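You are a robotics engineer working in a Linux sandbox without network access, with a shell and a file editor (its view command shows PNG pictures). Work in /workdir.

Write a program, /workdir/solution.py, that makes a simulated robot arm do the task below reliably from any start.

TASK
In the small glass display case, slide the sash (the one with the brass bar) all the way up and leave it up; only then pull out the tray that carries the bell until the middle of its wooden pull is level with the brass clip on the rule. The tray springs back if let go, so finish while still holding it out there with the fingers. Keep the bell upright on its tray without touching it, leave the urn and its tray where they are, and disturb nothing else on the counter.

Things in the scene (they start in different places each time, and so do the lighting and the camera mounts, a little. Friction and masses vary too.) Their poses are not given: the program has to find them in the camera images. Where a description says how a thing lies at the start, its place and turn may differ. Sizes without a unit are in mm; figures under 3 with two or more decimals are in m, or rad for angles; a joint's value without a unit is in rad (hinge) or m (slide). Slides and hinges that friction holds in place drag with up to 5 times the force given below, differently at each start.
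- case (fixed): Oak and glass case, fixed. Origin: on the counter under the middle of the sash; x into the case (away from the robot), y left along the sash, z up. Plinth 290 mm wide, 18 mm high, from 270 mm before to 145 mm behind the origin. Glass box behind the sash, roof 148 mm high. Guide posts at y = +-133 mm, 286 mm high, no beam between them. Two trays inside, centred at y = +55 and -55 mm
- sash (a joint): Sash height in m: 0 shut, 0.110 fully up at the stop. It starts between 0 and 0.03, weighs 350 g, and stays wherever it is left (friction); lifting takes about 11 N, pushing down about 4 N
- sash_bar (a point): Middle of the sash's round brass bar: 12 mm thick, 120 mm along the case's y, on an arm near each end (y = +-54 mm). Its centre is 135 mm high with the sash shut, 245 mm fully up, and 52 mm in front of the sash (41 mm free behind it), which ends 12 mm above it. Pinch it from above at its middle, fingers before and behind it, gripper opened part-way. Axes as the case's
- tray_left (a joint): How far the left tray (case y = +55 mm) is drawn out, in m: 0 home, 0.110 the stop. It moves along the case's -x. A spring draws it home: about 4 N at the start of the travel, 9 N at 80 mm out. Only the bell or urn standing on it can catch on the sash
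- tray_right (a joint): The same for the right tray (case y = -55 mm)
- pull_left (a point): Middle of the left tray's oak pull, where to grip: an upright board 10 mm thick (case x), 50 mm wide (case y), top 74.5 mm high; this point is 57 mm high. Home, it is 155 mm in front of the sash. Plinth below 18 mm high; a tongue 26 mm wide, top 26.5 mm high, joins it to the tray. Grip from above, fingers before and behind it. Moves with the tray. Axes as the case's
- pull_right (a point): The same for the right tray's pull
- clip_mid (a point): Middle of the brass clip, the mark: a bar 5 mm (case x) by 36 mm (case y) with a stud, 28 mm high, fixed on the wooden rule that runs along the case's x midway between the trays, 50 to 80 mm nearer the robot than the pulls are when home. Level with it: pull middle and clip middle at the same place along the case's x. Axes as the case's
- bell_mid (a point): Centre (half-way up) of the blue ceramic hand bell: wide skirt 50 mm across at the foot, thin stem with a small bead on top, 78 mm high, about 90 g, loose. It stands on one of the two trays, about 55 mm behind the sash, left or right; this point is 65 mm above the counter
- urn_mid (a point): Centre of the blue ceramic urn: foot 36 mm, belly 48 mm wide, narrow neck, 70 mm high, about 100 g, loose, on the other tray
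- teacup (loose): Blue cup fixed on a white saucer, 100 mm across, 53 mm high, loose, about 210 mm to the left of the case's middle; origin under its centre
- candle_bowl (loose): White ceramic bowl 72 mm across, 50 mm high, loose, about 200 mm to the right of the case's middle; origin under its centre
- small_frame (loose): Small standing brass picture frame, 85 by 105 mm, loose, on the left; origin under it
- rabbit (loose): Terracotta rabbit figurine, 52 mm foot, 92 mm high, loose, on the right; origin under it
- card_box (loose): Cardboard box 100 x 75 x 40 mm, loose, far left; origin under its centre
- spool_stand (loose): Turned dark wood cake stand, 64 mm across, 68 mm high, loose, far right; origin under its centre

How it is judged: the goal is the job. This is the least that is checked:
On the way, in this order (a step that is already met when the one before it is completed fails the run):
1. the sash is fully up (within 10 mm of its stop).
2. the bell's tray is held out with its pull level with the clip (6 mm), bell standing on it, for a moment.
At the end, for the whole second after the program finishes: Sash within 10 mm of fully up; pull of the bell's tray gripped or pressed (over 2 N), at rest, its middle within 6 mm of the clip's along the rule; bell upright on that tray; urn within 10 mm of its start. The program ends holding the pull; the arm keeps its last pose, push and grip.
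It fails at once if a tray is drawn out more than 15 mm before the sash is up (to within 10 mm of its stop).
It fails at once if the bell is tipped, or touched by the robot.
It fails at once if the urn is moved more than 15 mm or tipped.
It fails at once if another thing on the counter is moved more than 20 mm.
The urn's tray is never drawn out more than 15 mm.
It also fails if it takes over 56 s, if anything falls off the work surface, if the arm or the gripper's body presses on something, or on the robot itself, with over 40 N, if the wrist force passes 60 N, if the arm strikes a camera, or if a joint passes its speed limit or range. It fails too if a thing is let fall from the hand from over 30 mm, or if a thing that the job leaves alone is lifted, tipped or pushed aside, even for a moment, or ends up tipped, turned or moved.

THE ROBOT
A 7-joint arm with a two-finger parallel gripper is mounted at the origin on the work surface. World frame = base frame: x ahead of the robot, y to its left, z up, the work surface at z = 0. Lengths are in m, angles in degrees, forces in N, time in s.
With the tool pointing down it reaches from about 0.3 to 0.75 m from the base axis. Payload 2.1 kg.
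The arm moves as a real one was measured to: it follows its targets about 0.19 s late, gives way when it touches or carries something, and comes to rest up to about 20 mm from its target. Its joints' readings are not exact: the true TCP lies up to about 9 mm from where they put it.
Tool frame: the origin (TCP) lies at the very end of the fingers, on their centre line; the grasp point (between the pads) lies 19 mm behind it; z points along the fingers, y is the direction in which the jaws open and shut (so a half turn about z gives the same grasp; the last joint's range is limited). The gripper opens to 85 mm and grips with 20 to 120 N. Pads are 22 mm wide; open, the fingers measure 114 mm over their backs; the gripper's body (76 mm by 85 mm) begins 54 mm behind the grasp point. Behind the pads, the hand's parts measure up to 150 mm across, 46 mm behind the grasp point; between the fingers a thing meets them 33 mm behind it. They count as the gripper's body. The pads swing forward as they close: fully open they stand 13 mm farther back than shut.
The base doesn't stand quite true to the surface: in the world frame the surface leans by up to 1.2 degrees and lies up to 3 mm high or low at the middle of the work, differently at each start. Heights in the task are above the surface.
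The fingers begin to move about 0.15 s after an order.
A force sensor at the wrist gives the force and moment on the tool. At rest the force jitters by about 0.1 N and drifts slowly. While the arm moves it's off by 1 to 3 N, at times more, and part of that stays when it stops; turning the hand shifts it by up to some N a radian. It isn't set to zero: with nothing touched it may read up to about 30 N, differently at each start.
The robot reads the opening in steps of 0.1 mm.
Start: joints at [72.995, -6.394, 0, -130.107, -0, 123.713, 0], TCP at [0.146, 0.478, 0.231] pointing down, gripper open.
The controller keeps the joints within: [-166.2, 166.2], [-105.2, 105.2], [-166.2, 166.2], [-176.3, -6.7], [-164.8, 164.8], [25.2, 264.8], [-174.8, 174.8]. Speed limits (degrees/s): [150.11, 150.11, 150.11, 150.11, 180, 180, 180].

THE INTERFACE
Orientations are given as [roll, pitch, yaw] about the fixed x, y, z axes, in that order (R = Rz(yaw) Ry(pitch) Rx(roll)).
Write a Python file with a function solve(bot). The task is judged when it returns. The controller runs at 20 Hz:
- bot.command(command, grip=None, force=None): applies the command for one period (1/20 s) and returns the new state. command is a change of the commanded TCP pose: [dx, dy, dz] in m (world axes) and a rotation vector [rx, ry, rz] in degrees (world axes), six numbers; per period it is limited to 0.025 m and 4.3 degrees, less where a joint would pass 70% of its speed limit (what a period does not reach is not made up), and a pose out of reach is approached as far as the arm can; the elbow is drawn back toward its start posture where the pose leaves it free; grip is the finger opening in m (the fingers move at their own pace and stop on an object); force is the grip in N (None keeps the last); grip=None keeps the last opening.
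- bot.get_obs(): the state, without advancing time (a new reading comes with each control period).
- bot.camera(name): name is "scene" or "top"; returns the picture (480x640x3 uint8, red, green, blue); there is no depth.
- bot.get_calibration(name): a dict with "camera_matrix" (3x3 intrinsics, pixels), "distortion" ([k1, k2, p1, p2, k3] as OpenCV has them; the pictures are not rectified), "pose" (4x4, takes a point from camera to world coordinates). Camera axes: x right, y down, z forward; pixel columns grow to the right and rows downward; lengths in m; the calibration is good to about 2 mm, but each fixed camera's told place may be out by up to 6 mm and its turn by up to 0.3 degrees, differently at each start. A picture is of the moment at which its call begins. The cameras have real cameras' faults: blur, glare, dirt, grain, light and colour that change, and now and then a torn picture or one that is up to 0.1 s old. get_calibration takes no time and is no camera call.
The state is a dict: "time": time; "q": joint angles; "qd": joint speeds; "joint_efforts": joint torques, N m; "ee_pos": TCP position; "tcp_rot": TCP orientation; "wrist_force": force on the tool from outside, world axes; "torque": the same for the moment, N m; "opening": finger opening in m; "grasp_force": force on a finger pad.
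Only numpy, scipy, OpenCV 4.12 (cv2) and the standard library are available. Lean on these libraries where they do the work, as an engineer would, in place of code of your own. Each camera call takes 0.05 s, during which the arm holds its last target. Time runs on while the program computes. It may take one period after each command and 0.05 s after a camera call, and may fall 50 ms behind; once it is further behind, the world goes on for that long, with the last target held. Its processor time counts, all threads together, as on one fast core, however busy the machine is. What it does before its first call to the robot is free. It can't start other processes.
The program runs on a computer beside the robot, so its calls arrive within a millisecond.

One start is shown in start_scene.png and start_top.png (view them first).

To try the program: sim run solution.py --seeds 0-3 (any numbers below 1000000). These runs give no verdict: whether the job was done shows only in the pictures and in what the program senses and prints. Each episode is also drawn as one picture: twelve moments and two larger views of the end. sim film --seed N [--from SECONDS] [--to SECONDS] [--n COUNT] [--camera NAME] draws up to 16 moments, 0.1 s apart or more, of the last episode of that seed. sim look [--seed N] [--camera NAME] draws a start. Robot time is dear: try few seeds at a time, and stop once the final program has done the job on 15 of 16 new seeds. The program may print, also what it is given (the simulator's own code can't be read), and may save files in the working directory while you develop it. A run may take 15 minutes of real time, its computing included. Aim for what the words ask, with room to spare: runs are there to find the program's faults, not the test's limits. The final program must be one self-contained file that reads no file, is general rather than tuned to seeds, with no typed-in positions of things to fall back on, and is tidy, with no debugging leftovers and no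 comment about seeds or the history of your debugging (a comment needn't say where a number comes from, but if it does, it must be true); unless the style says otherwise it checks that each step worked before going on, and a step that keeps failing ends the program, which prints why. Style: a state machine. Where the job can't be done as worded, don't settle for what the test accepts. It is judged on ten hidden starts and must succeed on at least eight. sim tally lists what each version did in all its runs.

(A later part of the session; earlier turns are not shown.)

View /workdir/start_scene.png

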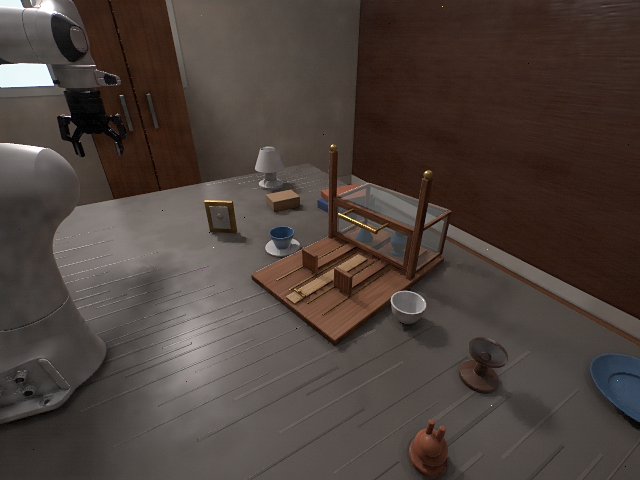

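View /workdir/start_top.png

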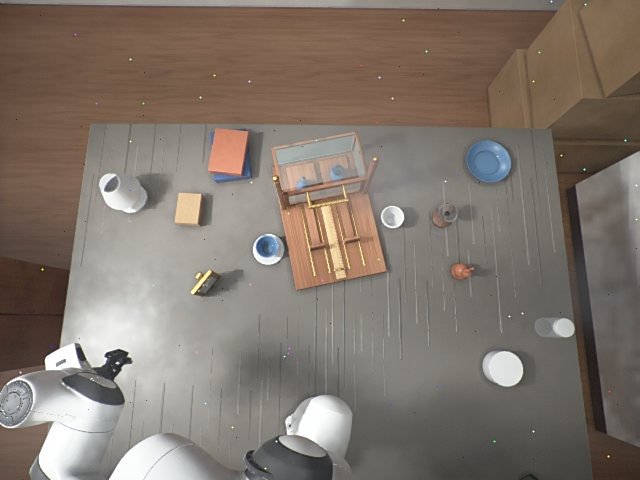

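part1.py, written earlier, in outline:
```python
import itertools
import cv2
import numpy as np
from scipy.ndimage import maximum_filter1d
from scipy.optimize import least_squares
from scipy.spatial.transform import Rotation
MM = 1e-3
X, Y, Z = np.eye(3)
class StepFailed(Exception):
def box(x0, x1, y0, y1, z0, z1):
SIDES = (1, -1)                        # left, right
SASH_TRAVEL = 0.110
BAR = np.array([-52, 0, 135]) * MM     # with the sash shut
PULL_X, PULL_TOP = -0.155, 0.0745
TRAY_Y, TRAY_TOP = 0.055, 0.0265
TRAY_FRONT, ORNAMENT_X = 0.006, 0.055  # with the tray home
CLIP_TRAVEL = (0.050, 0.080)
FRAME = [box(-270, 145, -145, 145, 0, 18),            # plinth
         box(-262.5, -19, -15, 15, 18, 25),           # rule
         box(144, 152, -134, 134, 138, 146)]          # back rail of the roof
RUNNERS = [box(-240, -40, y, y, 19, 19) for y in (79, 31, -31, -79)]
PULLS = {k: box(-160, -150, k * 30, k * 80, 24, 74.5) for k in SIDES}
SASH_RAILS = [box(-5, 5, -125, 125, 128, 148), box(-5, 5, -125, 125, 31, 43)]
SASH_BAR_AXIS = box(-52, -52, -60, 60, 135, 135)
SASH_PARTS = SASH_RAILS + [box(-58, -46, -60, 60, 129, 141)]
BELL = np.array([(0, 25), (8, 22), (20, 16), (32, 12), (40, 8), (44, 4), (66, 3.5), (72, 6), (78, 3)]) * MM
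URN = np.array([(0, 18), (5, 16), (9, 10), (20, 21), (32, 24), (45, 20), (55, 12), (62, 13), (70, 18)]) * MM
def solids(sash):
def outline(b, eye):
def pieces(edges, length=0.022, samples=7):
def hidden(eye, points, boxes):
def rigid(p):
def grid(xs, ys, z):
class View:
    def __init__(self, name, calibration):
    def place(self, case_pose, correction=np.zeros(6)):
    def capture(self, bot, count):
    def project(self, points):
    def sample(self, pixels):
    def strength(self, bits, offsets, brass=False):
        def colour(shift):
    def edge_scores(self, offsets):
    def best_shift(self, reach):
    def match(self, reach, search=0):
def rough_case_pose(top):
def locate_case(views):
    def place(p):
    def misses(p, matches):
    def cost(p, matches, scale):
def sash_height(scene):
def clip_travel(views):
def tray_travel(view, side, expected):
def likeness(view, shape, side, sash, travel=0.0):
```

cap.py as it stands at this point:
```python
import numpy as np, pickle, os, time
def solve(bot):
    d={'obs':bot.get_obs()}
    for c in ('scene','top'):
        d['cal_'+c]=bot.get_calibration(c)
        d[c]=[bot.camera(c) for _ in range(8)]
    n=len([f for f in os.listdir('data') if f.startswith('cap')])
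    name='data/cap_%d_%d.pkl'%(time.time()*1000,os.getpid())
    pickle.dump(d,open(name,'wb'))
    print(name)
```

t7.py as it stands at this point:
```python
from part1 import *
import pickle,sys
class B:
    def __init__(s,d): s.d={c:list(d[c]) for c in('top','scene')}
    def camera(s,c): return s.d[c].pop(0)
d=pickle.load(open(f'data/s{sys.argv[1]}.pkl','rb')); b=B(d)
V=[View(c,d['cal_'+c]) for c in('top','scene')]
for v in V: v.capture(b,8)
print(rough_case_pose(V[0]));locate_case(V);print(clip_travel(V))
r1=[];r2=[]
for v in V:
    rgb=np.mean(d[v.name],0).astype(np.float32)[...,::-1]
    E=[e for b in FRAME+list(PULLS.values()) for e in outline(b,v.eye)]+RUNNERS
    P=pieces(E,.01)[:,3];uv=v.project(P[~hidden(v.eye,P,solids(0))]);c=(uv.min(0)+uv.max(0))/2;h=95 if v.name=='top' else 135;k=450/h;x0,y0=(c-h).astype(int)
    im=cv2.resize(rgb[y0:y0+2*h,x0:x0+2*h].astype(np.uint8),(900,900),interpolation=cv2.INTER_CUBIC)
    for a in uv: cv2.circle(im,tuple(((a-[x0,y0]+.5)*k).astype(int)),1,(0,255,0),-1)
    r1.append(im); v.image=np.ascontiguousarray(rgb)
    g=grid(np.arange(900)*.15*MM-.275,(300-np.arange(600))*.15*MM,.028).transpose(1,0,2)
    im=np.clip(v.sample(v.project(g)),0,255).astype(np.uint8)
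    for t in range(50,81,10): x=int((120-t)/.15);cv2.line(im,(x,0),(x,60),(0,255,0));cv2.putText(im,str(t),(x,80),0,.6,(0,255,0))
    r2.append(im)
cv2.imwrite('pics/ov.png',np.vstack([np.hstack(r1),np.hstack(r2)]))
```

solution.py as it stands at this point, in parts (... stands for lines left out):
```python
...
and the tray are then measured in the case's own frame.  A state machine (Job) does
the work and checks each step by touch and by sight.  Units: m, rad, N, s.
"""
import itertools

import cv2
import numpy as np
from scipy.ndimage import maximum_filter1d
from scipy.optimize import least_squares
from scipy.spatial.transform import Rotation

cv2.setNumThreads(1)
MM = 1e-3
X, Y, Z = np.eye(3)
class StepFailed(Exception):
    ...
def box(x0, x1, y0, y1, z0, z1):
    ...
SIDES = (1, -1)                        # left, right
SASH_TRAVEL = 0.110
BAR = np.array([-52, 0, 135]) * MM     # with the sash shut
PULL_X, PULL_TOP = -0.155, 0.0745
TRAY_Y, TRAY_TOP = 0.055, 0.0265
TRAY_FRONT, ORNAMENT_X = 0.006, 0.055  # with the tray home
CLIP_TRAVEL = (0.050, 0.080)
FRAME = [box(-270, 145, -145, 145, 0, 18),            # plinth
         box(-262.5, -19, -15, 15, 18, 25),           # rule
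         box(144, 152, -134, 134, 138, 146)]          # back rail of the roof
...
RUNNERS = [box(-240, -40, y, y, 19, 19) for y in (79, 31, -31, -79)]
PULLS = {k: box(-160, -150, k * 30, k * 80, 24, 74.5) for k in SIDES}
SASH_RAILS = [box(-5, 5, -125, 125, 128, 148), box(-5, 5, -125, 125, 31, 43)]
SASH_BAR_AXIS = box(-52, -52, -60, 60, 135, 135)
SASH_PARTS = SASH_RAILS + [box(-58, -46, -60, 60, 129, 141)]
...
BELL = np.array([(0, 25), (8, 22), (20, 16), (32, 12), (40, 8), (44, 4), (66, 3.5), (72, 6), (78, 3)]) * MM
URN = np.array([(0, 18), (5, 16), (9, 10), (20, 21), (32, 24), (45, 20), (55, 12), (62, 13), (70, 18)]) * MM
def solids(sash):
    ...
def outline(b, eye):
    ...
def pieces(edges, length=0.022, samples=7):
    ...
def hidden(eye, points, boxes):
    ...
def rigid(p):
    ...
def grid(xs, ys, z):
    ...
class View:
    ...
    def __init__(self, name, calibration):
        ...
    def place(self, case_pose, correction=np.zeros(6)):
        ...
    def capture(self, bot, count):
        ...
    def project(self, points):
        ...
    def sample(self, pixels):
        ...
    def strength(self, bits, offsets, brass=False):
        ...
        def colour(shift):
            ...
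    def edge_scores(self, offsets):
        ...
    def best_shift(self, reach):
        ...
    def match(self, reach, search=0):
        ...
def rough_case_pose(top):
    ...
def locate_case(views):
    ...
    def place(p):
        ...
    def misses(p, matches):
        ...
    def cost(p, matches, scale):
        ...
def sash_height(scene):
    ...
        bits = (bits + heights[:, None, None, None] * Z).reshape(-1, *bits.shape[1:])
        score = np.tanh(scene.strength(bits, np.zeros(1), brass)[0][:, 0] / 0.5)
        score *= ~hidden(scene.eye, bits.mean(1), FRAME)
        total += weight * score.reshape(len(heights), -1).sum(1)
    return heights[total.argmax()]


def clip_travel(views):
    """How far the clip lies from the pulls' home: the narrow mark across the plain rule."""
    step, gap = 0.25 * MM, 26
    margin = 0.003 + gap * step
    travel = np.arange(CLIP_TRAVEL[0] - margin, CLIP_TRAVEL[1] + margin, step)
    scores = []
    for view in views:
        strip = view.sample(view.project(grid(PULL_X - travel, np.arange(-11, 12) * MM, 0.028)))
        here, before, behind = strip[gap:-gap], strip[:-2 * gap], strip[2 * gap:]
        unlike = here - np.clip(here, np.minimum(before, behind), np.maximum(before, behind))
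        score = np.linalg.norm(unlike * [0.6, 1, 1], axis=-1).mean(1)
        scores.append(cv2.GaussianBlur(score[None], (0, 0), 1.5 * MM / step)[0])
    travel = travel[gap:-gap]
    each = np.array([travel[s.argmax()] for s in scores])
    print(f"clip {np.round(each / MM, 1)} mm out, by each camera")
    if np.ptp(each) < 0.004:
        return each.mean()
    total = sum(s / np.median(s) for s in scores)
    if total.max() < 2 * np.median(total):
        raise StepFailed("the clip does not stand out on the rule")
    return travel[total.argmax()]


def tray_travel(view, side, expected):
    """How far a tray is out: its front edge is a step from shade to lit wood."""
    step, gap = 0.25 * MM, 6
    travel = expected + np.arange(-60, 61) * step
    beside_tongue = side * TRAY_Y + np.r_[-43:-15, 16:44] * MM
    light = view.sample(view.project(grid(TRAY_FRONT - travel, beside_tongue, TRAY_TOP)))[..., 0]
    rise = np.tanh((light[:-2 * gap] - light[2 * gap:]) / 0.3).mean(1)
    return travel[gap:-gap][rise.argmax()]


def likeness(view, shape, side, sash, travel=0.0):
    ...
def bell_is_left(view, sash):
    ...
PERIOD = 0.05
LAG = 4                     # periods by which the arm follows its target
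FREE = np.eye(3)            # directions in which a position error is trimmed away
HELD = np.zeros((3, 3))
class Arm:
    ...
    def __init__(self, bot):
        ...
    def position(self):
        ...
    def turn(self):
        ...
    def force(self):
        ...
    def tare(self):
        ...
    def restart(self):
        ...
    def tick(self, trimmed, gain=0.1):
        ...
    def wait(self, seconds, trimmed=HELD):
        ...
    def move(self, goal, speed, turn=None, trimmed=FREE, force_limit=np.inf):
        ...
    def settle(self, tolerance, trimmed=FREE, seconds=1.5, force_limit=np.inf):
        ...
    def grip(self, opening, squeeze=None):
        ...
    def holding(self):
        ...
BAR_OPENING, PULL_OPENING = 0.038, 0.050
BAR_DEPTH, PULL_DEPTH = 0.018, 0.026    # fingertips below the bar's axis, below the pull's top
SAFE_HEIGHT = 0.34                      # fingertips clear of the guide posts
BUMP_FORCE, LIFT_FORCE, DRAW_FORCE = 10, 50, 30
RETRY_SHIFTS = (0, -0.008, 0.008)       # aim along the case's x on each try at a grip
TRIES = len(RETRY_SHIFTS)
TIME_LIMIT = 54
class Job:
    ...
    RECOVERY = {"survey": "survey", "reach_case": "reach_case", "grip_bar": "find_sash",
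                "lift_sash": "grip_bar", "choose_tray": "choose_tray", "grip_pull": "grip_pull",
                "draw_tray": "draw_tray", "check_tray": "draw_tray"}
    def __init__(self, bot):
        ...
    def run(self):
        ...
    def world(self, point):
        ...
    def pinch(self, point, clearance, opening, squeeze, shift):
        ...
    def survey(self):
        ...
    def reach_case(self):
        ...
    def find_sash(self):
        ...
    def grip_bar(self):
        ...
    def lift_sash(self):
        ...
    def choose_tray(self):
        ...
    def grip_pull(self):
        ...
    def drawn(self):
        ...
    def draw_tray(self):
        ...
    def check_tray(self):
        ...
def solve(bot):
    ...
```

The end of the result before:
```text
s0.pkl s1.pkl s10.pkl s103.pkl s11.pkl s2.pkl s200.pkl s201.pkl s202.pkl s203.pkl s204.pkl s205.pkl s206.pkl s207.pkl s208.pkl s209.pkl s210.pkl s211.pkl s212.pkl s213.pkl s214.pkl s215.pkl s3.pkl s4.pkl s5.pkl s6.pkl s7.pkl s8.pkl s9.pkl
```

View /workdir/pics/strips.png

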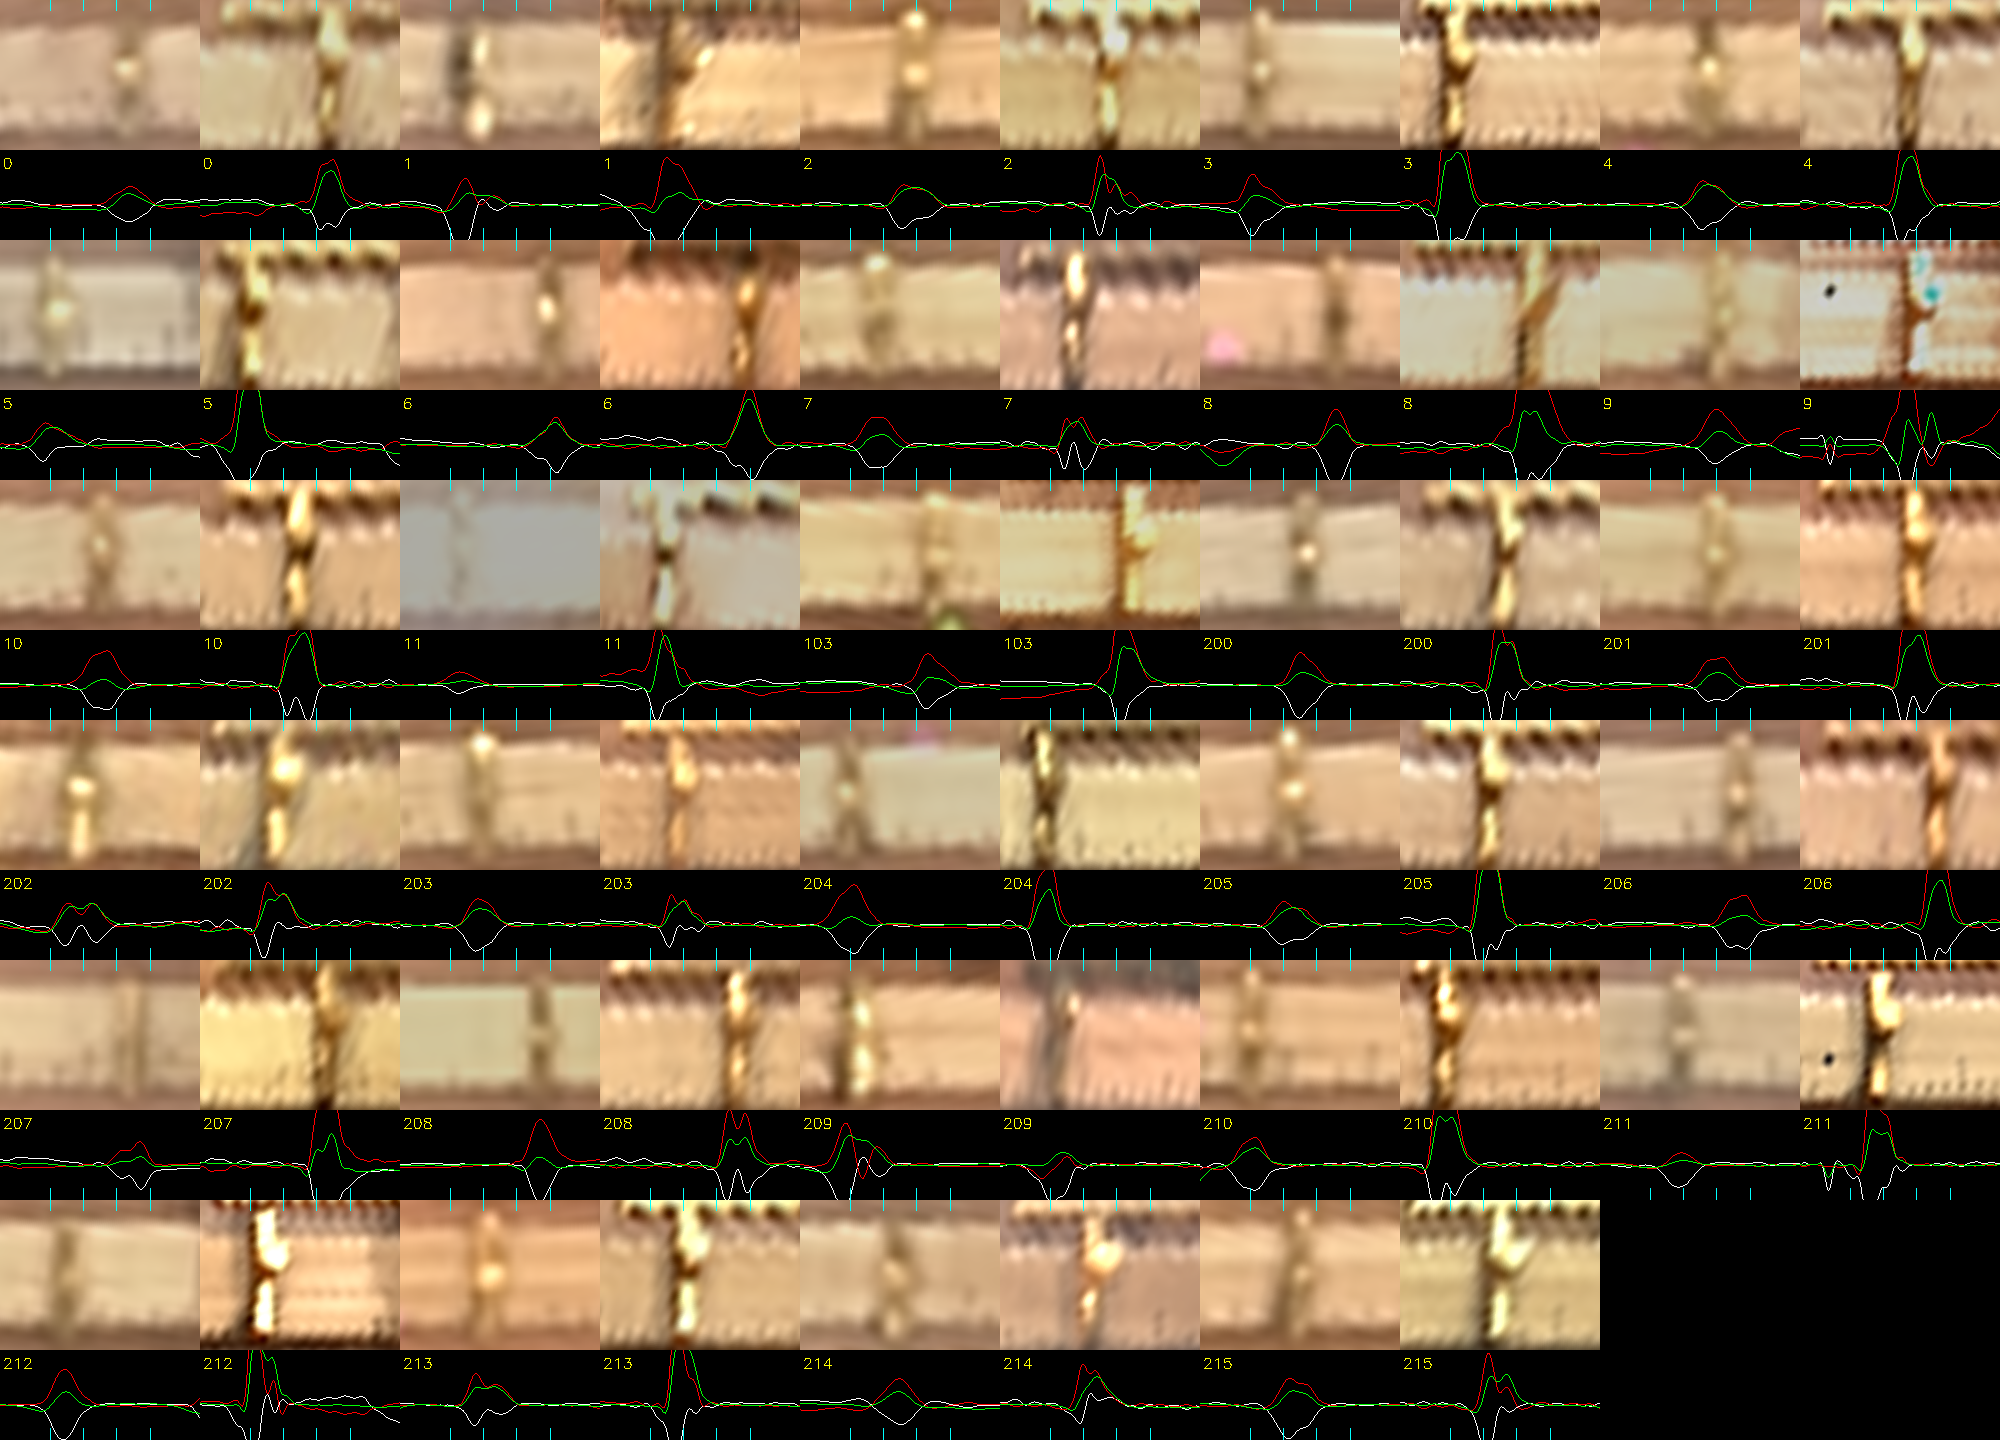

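```bash
cd /workdir; cat > t11.py <<'E'
from part1 import *
from scipy.ndimage import gaussian_filter1d as G
import pickle
np.set_printoptions(linewidth=220,precision=1,suppress=True)
VV=pickle.load(open('data/views.p','rb'))
step=.25*MM;tr=np.arange(.030,.100,step);ok=(tr>.046)&(tr<.084)
P={s:[v.sample(v.project(grid(PULL_X-tr,np.arange(-12,13)*MM,.028))).mean(1) for v in V] for s,V in VV.items()}
print(list(VV))
for w in ((0,0,1),(0,.1,1),(0,.25,1),(.1,.15,1),(.15,0,1),(0,1,0)):
  for sg in (2,3):
    E=[];Q=[]
    for s in P:
        sc=[(G(p@w,sg*MM/step)-G(p@w,2.2*sg*MM/step))[ok] for p in P[s]]
        E.append([tr[ok][x.argmax()]*1e3 for x in sc]);Q.append([x.max()/max(x[abs(np.arange(len(x))-x.argmax())>32].max(),1e-3) for x in sc])
    E=np.array(E);d=E[:,1]-E[:,0];i=list(VV).index(209)
    print(w,sg,'diff mean %.2f sd %.2f max %.2f'%(d.mean(),d.std(),abs(d).max()),E[i],E[1],E[9],'minQ',np.min(Q,0))
    if w==(0,.1,1) and sg==3: print(E.T); print(np.array(Q).T)
E
python3 t11.py
```

```text
[0, 1, 2, 3, 4, 5, 6, 7, 8, 9, 10, 11, 103, 200, 201, 202, 203, 204, 205, 206, 207, 208, 209, 210, 211, 212, 213, 214, 215]
(0, 0, 1) 2 diff mean 0.47 sd 1.64 max 4.00 [80.  76.3] [74.3 72.5] [59.5 55.5] minQ [1.6 3.5]
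(0, 0, 1) 3 diff mean 0.50 sd 1.16 max 2.75 [78.8 76. ] [72.5 71.8] [59.3 57. ] minQ [2.2 7.5]
(0, 0.1, 1) 2 diff mean 0.86 sd 1.76 max 5.25 [80.8 76. ] [75.  73.3] [59.8 62.5] minQ [ 1.2 10.6]
(0, 0.1, 1) 3 diff mean 0.67 sd 1.30 max 4.00 [79.8 75.8] [73.8 72.5] [59.5 62. ] minQ [ 2.9 13.5]
[[56.3 73.8 61.  77.8 62.5 79.3 48.8 71.3 54.3 59.5 64.3 76.  55.3 63.8 60.  69.8 70.8 79.8 67.8 53.  54.3 52.8 79.8 79.5 70.5 75.5 69.5 65.8 66.5]
 [56.  72.5 63.  78.8 62.  80.  50.5 72.5 55.8 62.  64.8 75.5 56.8 63.5 60.5 71.8 70.8 81.  68.3 53.5 56.8 53.8 75.8 81.3 71.5 77.3 70.3 66.5 65.8]]
[[ 21.5   7.7  26.9  24.9  32.8  20.   33.4  25.8   2.9  27.7  20.6   8.5   8.7  24.2  26.   27.1  29.6  15.9  28.7  14.8  15.2  22.3   9.4  30.7  10.8   7.3  27.6  25.9  28.2]
 [ 13.5  30.   43.8  97.3  78.4 114.3  42.8  39.5  66.9  16.7  81.8  60.2  70.8  75.2  80.9  18.3  36.2  61.8 110.7  25.7  59.3  48.1  19.3  86.   69.   99.6 100.2  44.5  44.9]]
(0, 0.25, 1) 2 diff mean 0.76 sd 1.70 max 5.25 [81.  75.8] [75.3 73.8] [59.8 62.8] minQ [ 1.1 14.3]
(0, 0.25, 1) 3 diff mean 0.79 sd 1.55 max 5.25 [80.8 75.5] [74.8 73. ] [59.5 62.8] minQ [ 3.8 18.9]
(0.1, 0.15, 1) 2 diff mean 0.89 sd 1.62 max 5.25 [80.3 75. ] [72.8 72.3] [59.5 62.5] minQ [2.3 7.5]
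(0.1, 0.15, 1) 3 diff mean 0.78 sd 1.32 max 4.50 [79.  74.5] [71.  71.5] [59.3 62. ] minQ [ 2.  11.5]
(0.15, 0, 1) 2 diff mean -0.44 sd 7.86 max 26.25 [76.8 73.8] [70.5 70.5] [58.8 56. ] minQ [1.1 1.8]
(0.15, 0, 1) 3 diff mean 0.12 sd 10.99 max 29.50 [76.8 73.3] [70.  67.3] [46. 56.] minQ [1.1 2.1]
(0, 1, 0) 2 diff mean 1.03 sd 1.98 max 6.25 [81.8 75.5] [76.  74.3] [60.3 63. ] minQ [1.2 6.5]
(0, 1, 0) 3 diff mean 0.84 sd 1.93 max 7.25 [82.  74.8] [75.8 73.5] [60.  63.3] minQ [ 1.7 10.7]
```

```bash
cd /workdir; python3 - <<'E'
s=open('part1.py').read()
a=s.index('def clip_travel'); b=s.index('def tray_travel')
s=s[:a]+'''def clip_travel(views):
    """How far the clip lies from the pulls' home.  It is found by its hue, greener than
    the rule's, because its brightness is shifted by glints and by its own shadow."""
    step = 0.25 * MM
    travel = np.arange(CLIP_TRAVEL[0] - 0.02, CLIP_TRAVEL[1] + 0.02, step)
    possible = abs(travel - np.clip(travel, *CLIP_TRAVEL)) < 0.004
    scores = []
    for view in views:
        hue = view.sample(view.project(grid(PULL_X - travel, np.arange(-12, 13) * MM, 0.028)))[..., 2].mean(1)
        scores.append((gaussian_filter1d(hue, 3 * MM / step) - gaussian_filter1d(hue, 6.6 * MM / step))[possible])
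    travel, total = travel[possible], sum(scores)
    each = np.array([travel[s.argmax()] for s in scores])
    print(f"clip {np.round(each / MM, 1)} mm out, by each camera")
    if np.ptp(each) < 0.005:
        return np.clip(each.mean(), *CLIP_TRAVEL)
    best = travel[total.argmax()]
    if total.max() < 2 * total[abs(travel - best) > 0.008].max():
        raise StepFailed("the cameras disagree about the clip")
    return np.clip(best, *CLIP_TRAVEL)


'''+s[b:]
s=s.replace("import maximum_filter1d","import gaussian_filter1d, maximum_filter1d")
open('part1.py','w').write(s)
E
cat part1.py part2.py > solution.py; sim run solution.py --seeds 209,300-307 | grep -v -e drawn
```

```text
seed 209: ran (35.35 s, 0.75 s of it while the program computed)
  peaks (forces smoothed over 0.04 s; joint_speed as a share of its limit): {'wrist_N': 26.85, 'joint_speed': 0.31}
  printed:
    case at [ 0.667  0.009 -0.002], turned -12.6 deg, 79% of edges agree
    sash 4.0 mm up
    clip [78.8 76. ] mm out, by each camera
    sash lifted by 107.9 mm with 26 N, seen 112.5 mm up
    bell on the left: -0.18 from above, -0.68 from the side
    clip 77.4 mm out; tray 78.2 mm by the arm, [76.9 76.4] by each camera; bell likeness 0.98
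    done: the sash is up and the bell's tray is held at the clip
seed 300: ran (33.72 s, 0.72 s of it while the program computed)
  peaks (forces smoothed over 0.04 s; joint_speed as a share of its limit): {'wrist_N': 26.52, 'joint_speed': 0.27}
  printed:
    case at [ 0.656 -0.101 -0.002], turned -6.4 deg, 89% of edges agree
    sash 3.0 mm up
    clip [57.5 57.8] mm out, by each camera
    sash lifted by 108.0 mm with 25 N, seen 111.0 mm up
    bell on the left: -0.12 from above, -0.50 from the side
    clip 57.6 mm out; tray 58.5 mm by the arm, [56.9 57.6] by each camera; bell likeness 0.85
    done: the sash is up and the bell's tray is held at the clip
seed 301: ran (34.08 s, 0.72 s of it while the program computed)
  peaks (forces smoothed over 0.04 s; joint_speed as a share of its limit): {'wrist_N': 25.89, 'joint_speed': 0.27}
  printed:
    case at [ 0.67  -0.036 -0.006], turned 10.6 deg, 84% of edges agree
    sash 14.0 mm up
    clip [54. 55.] mm out, by each camera
    sash lifted by 98.2 mm with 24 N, seen 111.5 mm up
    bell on the left: -0.06 from above, -0.54 from the side
    clip 54.5 mm out; tray 55.3 mm by the arm, [53.  55.5] by each camera; bell likeness 0.90
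    done: the sash is up and the bell's tray is held at the clip
seed 302: ran (33.57 s, 0.72 s of it while the program computed)
  peaks (forces smoothed over 0.04 s; joint_speed as a share of its limit): {'wrist_N': 26.08, 'joint_speed': 0.28}
  printed:
    case at [ 0.671 -0.006 -0.004], turned 1.3 deg, 80% of edges agree
    sash 19.0 mm up
    clip [81. 76.] mm out, by each camera
    sash lifted by 91.9 mm with 25 N, seen 111.0 mm up
    bell on the left: +0.14 from above, +0.58 from the side
    clip 77.0 mm out; tray 77.7 mm by the arm, [76.3 77. ] by each camera; bell likeness 0.97
    done: the sash is up and the bell's tray is held at the clip
seed 303: ran (34.31 s, 0.76 s of it while the program computed)
  peaks (forces smoothed over 0.04 s; joint_speed as a share of its limit): {'wrist_N': 26.86, 'joint_speed': 0.27}
  printed:
    case at [ 0.643 -0.081 -0.003], turned -6.0 deg, 85% of edges agree
    sash 7.0 mm up
    clip [55.5 55.8] mm out, by each camera
    sash lifted by 103.3 mm with 25 N, seen 111.5 mm up
    bell on the left: +0.30 from above, +0.60 from the side
    clip 55.6 mm out; tray 56.6 mm by the arm, [54.9 55.6] by each camera; bell likeness 0.84
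    done: the sash is up and the bell's tray is held at the clip
seed 304: ran (34.79 s, 0.84 s of it while the program computed)
  peaks (forces smoothed over 0.04 s; joint_speed as a share of its limit): {'wrist_N': 25.95, 'joint_speed': 0.31}
  printed:
    case at [ 0.686 -0.014 -0.003], turned 3.2 deg, 72% of edges agree
    sash 21.0 mm up
    clip [74.5 73.8] mm out, by each camera
    sash lifted by 90.9 mm with 24 N, seen 111.0 mm up
    bell on the left: +0.24 from above, +0.60 from the side
    clip 74.1 mm out; tray 74.9 mm by the arm, [72.6 74.4] by each camera; bell likeness 0.97
    done: the sash is up and the bell's tray is held at the clip
seed 305: ran (34.47 s, 0.77 s of it while the program computed)
  peaks (forces smoothed over 0.04 s; joint_speed as a share of its limit): {'wrist_N': 24.53, 'joint_speed': 0.28}
  printed:
    case at [ 0.672  0.006 -0.002], turned 1.2 deg, 74% of edges agree
    sash 19.0 mm up
    clip [76.8 77.8] mm out, by each camera
    sash lifted by 91.4 mm with 23 N, seen 110.0 mm up
    bell on the left: -0.14 from above, -0.51 from the side
    clip 77.3 mm out; tray 78.0 mm by the arm, [74.5 76.8] by each camera; bell likeness 0.98
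    done: the sash is up and the bell's tray is held at the clip
seed 306: ran (33.1 s, 0.75 s of it while the program computed)
  peaks (forces smoothed over 0.04 s; joint_speed as a share of its limit): {'wrist_N': 26.15, 'joint_speed': 0.31}
  printed:
    case at [ 0.673 -0.043 -0.003], turned 9.0 deg, 79% of edges agree
    sash 10.5 mm up
    clip [51.5 53. ] mm out, by each camera
    sash lifted by 100.3 mm with 25 N, seen 111.5 mm up
    bell on the left: +0.21 from above, +0.74 from the side
    clip 52.3 mm out; tray 53.1 mm by the arm, [51.3 53.8] by each camera; bell likeness 0.87
    done: the sash is up and the bell's tray is held at the clip
seed 307: ran (34.53 s, 0.72 s of it while the program computed)
  peaks (forces smoothed over 0.04 s; joint_speed as a share of its limit): {'wrist_N': 26.58, 'joint_speed': 0.3}
  printed:
    case at [ 0.662 -0.015 -0.005], turned 10.1 deg, 84% of edges agree
    sash 20.5 mm up
    clip [73.8 74.3] mm out, by each camera
    sash lifted by 90.7 mm with 26 N, seen 112.0 mm up
    bell on the left: +0.22 from above, +0.72 from the side
    clip 74.0 mm out; tray 74.8 mm by the arm, [73.5 74.5] by each camera; bell likeness 0.98
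    done: the sash is up and the bell's tray is held at the clip
9 run
```

```bash
cd /workdir; sim run solution.py --seeds 308-315 | grep -v -e drawn; sim tally | tail -2; python3 - <<'E'
import cv2,glob,numpy as np
T=[]
for s in range(300,316):
    im=cv2.imread(sorted(glob.glob(f'pics/film_*_{s}.png'))[-1])[675:,600:][110:350,200:440]
    im=cv2.resize(im,None,fx=2,fy=2,interpolation=cv2.INTER_CUBIC); cv2.putText(im,str(s),(5,25),0,.8,(0,255,255),2); T.append(im)
cv2.imwrite('pics/ends.png',np.vstack([np.hstack(T[i:i+4]) for i in range(0,16,4)]))
E
sim run cap.py --seeds 302 | grep data; mv data/cap_* data/s302.pkl; python3 t7.py 302; python3 -c "
import cv2;cv2.imwrite('pics/ov.png',cv2.imread('pics/ov.png')[900:])"
```

View /workdir/pics/ends.png

View /workdir/pics/ov.png

```text
seed 308: ran (33.76 s, 0.81 s of it while the program computed)
  peaks (forces smoothed over 0.04 s; joint_speed as a share of its limit): {'wrist_N': 22.13, 'joint_speed': 0.3}
  printed:
    case at [ 0.68   0.033 -0.003], turned -0.1 deg, 76% of edges agree
    sash 24.5 mm up
    clip [73.8 73.3] mm out, by each camera
    sash lifted by 87.7 mm with 21 N, seen 112.0 mm up
    bell on the left: -0.19 from above, -0.56 from the side
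    clip 73.5 mm out; tray 74.3 mm by the arm, [73.  72.8] by each camera; bell likeness 0.98
    done: the sash is up and the bell's tray is held at the clip
seed 309: ran (31.42 s, 0.77 s of it while the program computed)
  peaks (forces smoothed over 0.04 s; joint_speed as a share of its limit): {'wrist_N': 22.91, 'joint_speed': 0.25}
  printed:
    case at [ 0.652 -0.052 -0.002], turned 2.8 deg, 77% of edges agree
    sash 5.5 mm up
    clip [73.  74.8] mm out, by each camera
    sash lifted by 106.3 mm with 21 N, seen 111.0 mm up
    bell on the left: -0.23 from above, -0.57 from the side
    clip 73.9 mm out; tray 74.5 mm by the arm, [72.4 73.9] by each camera; bell likeness 0.95
    done: the sash is up and the bell's tray is held at the clip
seed 310: ran (34.03 s, 0.73 s of it while the program computed)
  peaks (forces smoothed over 0.04 s; joint_speed as a share of its limit): {'wrist_N': 23.02, 'joint_speed': 0.33}
  printed:
    case at [ 0.703 -0.039 -0.003], turned 4.5 deg, 75% of edges agree
    sash 1.5 mm up
    clip [72.3 74. ] mm out, by each camera
    sash lifted by 109.0 mm with 22 N, seen 111.5 mm up
    bell on the left: +0.28 from above, +0.64 from the side
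    clip 73.1 mm out; tray 73.9 mm by the arm, [73.1 74.4] by each camera; bell likeness 0.97
    done: the sash is up and the bell's tray is held at the clip
seed 311: ran (34.44 s, 0.69 s of it while the program computed)
  peaks (forces smoothed over 0.04 s; joint_speed as a share of its limit): {'wrist_N': 26.52, 'joint_speed': 0.29}
  printed:
    case at [ 0.653 -0.071  0.002], turned 5.0 deg, 85% of edges agree
    sash 28.0 mm up
    clip [76.5 77.3] mm out, by each camera
    sash lifted by 83.7 mm with 25 N, seen 111.5 mm up
    bell on the left: +0.17 from above, +0.67 from the side
    clip 76.9 mm out; tray 77.7 mm by the arm, [75.6 76.9] by each camera; bell likeness 0.97
    done: the sash is up and the bell's tray is held at the clip
seed 312: ran (31.72 s, 0.78 s of it while the program computed)
  peaks (forces smoothed over 0.04 s; joint_speed as a share of its limit): {'wrist_N': 26.74, 'joint_speed': 0.27}
  printed:
    case at [ 0.656  0.072 -0.004], turned -12.3 deg, 84% of edges agree
    sash 12.0 mm up
    clip [63.  63.5] mm out, by each camera
    sash lifted by 98.0 mm with 25 N, seen 110.5 mm up
    bell on the left: +0.15 from above, +0.27 from the side
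    clip 63.3 mm out; tray 63.9 mm by the arm, [61.5 62.3] by each camera; bell likeness 0.82
    done: the sash is up and the bell's tray is held at the clip
seed 313: ran (33.09 s, 0.69 s of it while the program computed)
  peaks (forces smoothed over 0.04 s; joint_speed as a share of its limit): {'wrist_N': 26.28, 'joint_speed': 0.28}
  printed:
    case at [ 0.659 -0.003 -0.002], turned -2.7 deg, 83% of edges agree
    sash 15.5 mm up
    clip [61. 62.] mm out, by each camera
    sash lifted by 95.2 mm with 24 N, seen 111.0 mm up
    bell on the left: -0.08 from above, -0.57 from the side
    clip 61.5 mm out; tray 62.3 mm by the arm, [60.3 61.3] by each camera; bell likeness 0.87
    done: the sash is up and the bell's tray is held at the clip
seed 314: ran (30.89 s, 0.74 s of it while the program computed)
  peaks (forces smoothed over 0.04 s; joint_speed as a share of its limit): {'wrist_N': 26.68, 'joint_speed': 0.24}
  printed:
    case at [ 0.644 -0.092 -0.003], turned 1.7 deg, 73% of edges agree
    sash 27.0 mm up
    clip [75.5 79.5] mm out, by each camera
    sash lifted by 85.9 mm with 25 N, seen 112.5 mm up
    bell on the left: -0.19 from above, -0.45 from the side
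    clip 77.5 mm out; tray 78.1 mm by the arm, [76.5 77. ] by each camera; bell likeness 0.95
    done: the sash is up and the bell's tray is held at the clip
seed 315: ran (32.56 s, 0.76 s of it while the program computed)
  peaks (forces smoothed over 0.04 s; joint_speed as a share of its limit): {'wrist_N': 26.16, 'joint_speed': 0.26}
  printed:
    case at [ 0.667 -0.064 -0.003], turned 5.8 deg, 83% of edges agree
    sash 25.0 mm up
    clip [50.5 52. ] mm out, by each camera
    sash lifted by 85.5 mm with 24 N, seen 111.0 mm up
    bell on the left: -0.11 from above, -0.56 from the side
    clip 51.3 mm out; tray 52.1 mm by the arm, [50.3 52.3] by each camera; bell likeness 0.90
    done: the sash is up and the bell's tray is held at the clip
8 run
version 9, solution.py: 17 runs, on seeds 103,200-215; peak wrist force 27 N, highest fall 0 mm, largest shift of a thing to be left alone 0 mm
version 10, solution.py as it stands: 17 runs, on seeds 209,300-315; peak wrist force 27 N, highest fall 0 mm, largest shift of a thing to be left alone 0 mm
    data/cap_1799220820862_17364.pkl
(np.float64(0.6699756312250229), np.float64(-0.012207614970034208), np.float64(0.017453292519943295))
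case at [ 0.671 -0.006 -0.004], turned 1.3 deg, 80% of edges agree
clip [80.8 76.3] mm out, by each camera
0.07850000000000004
```

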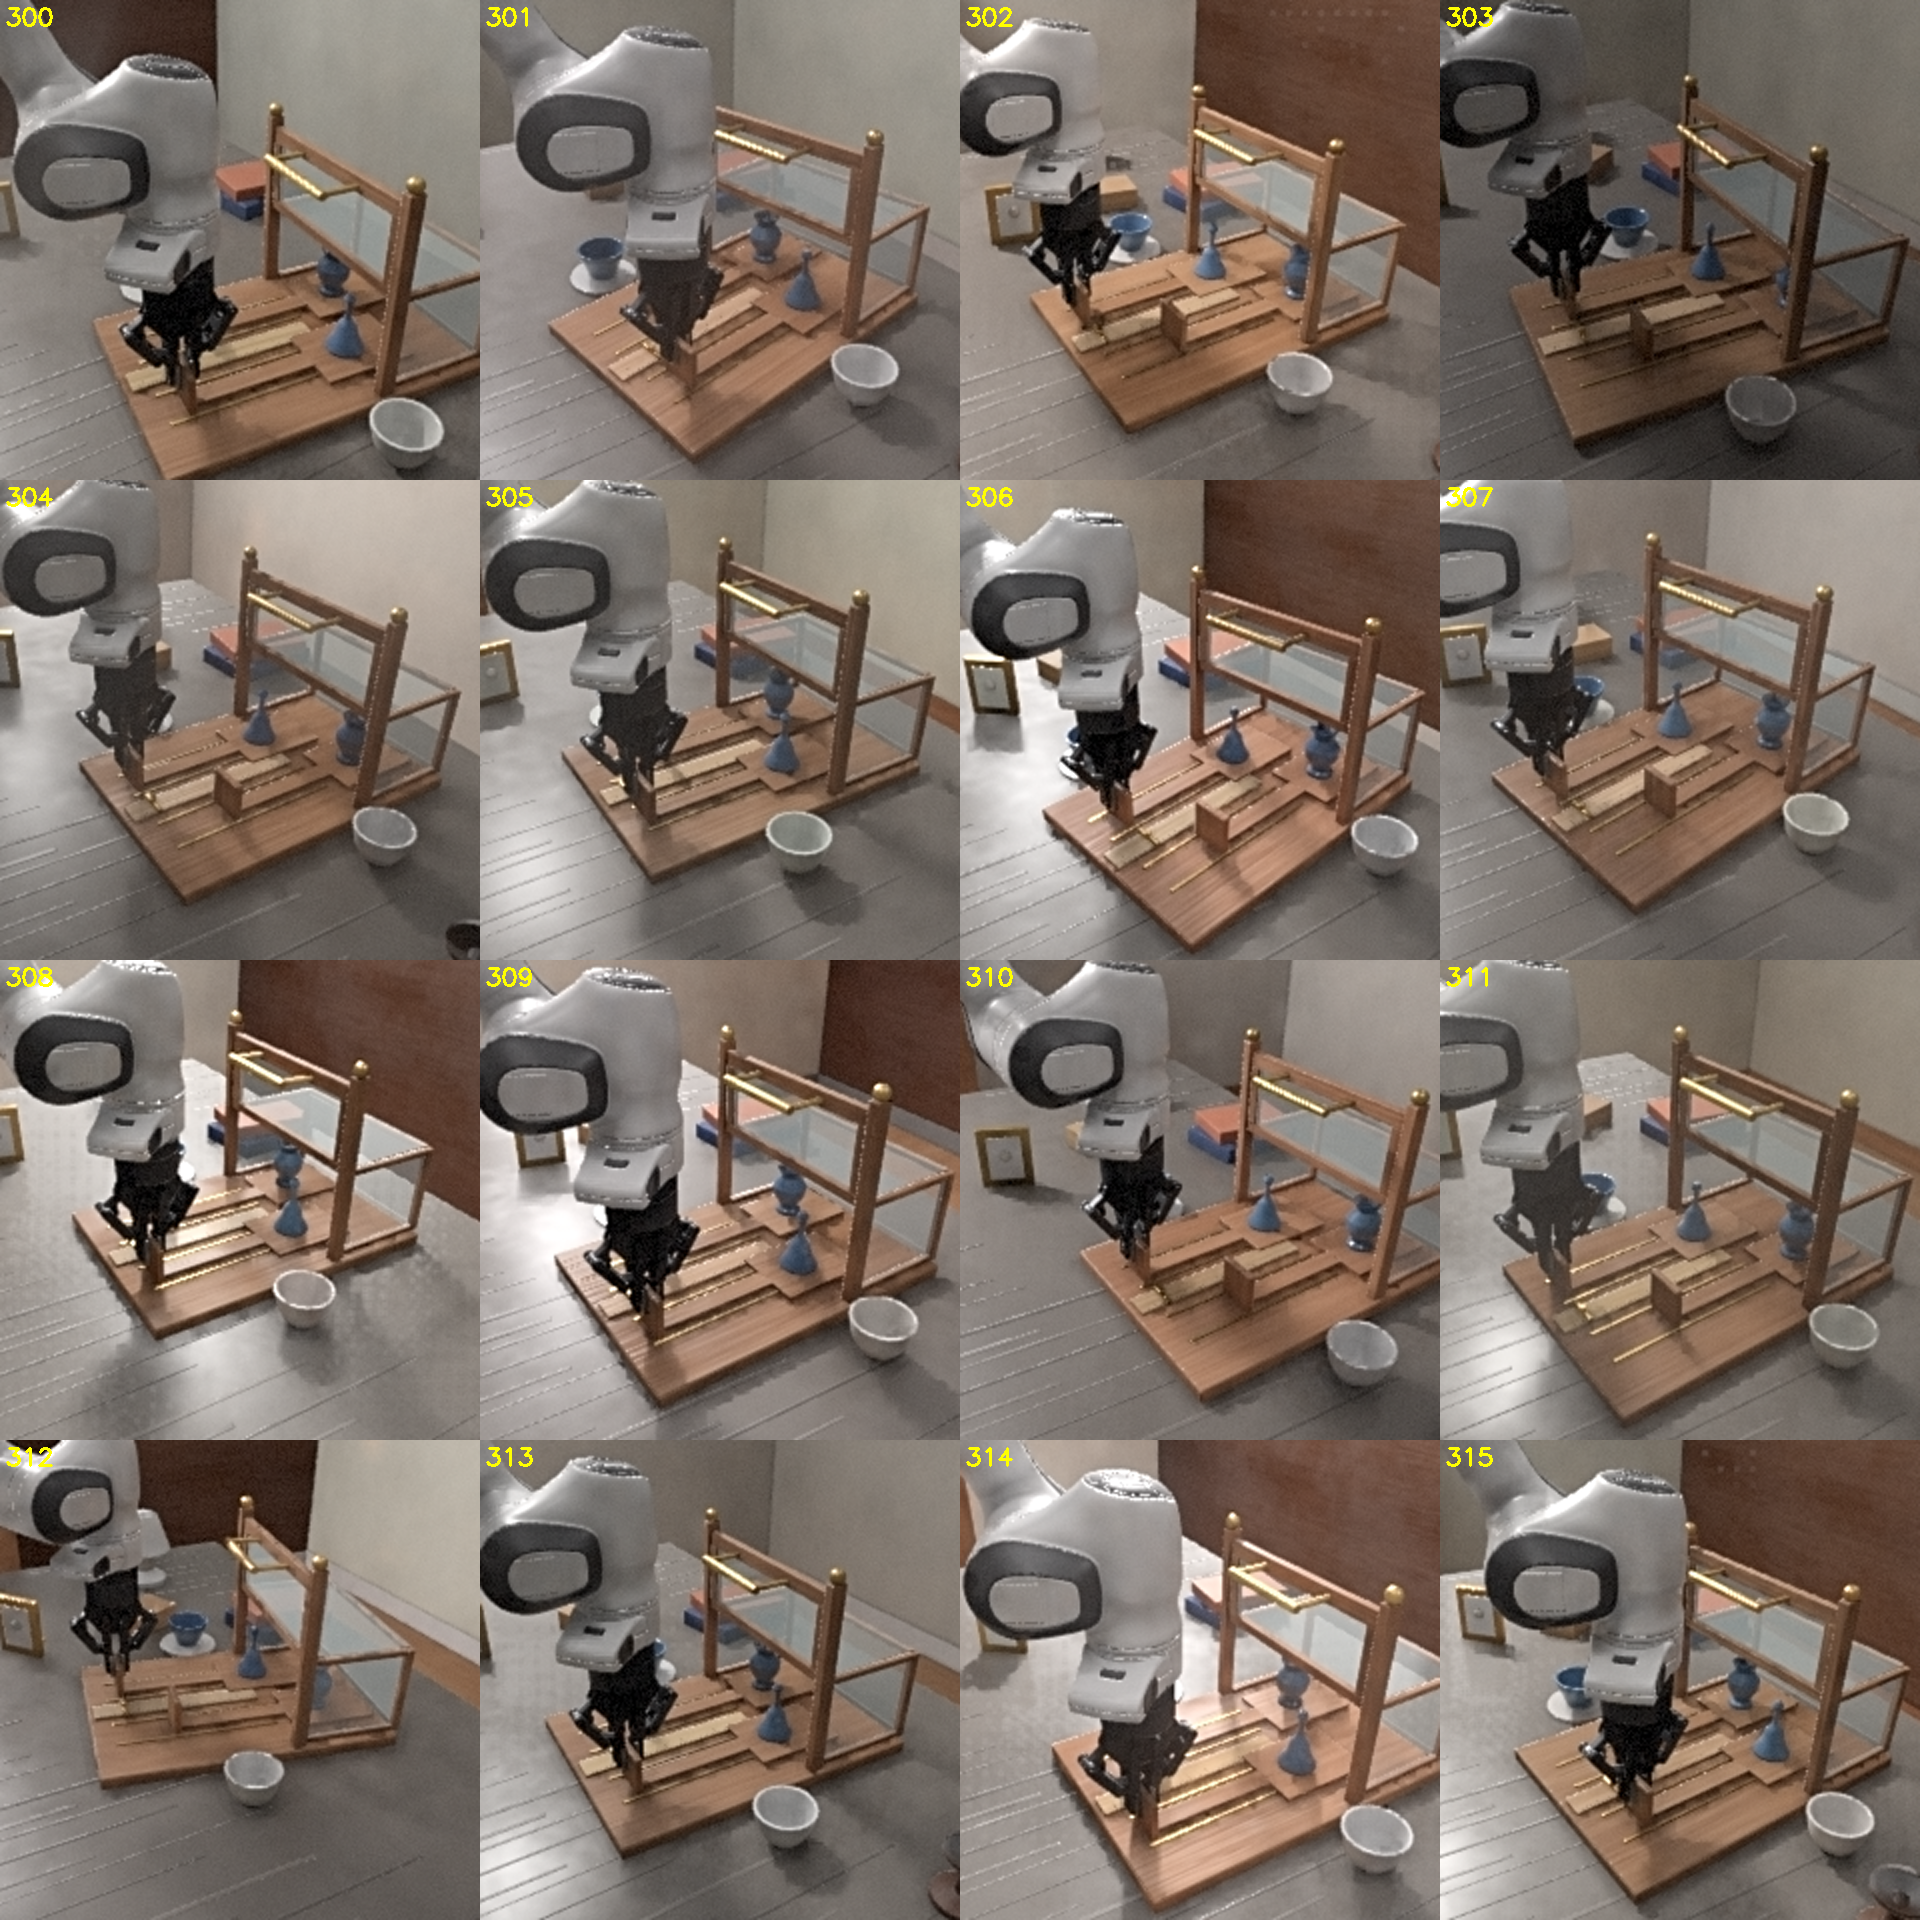

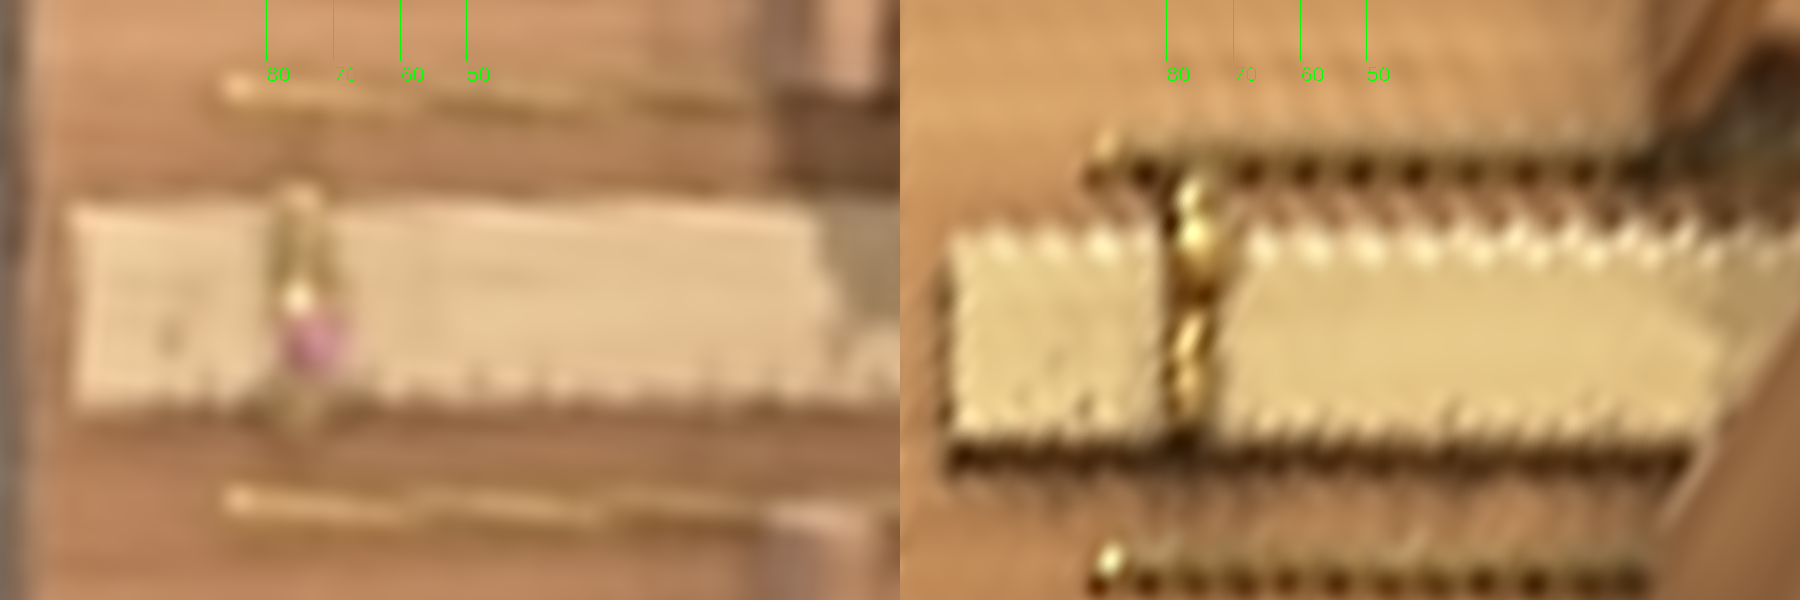

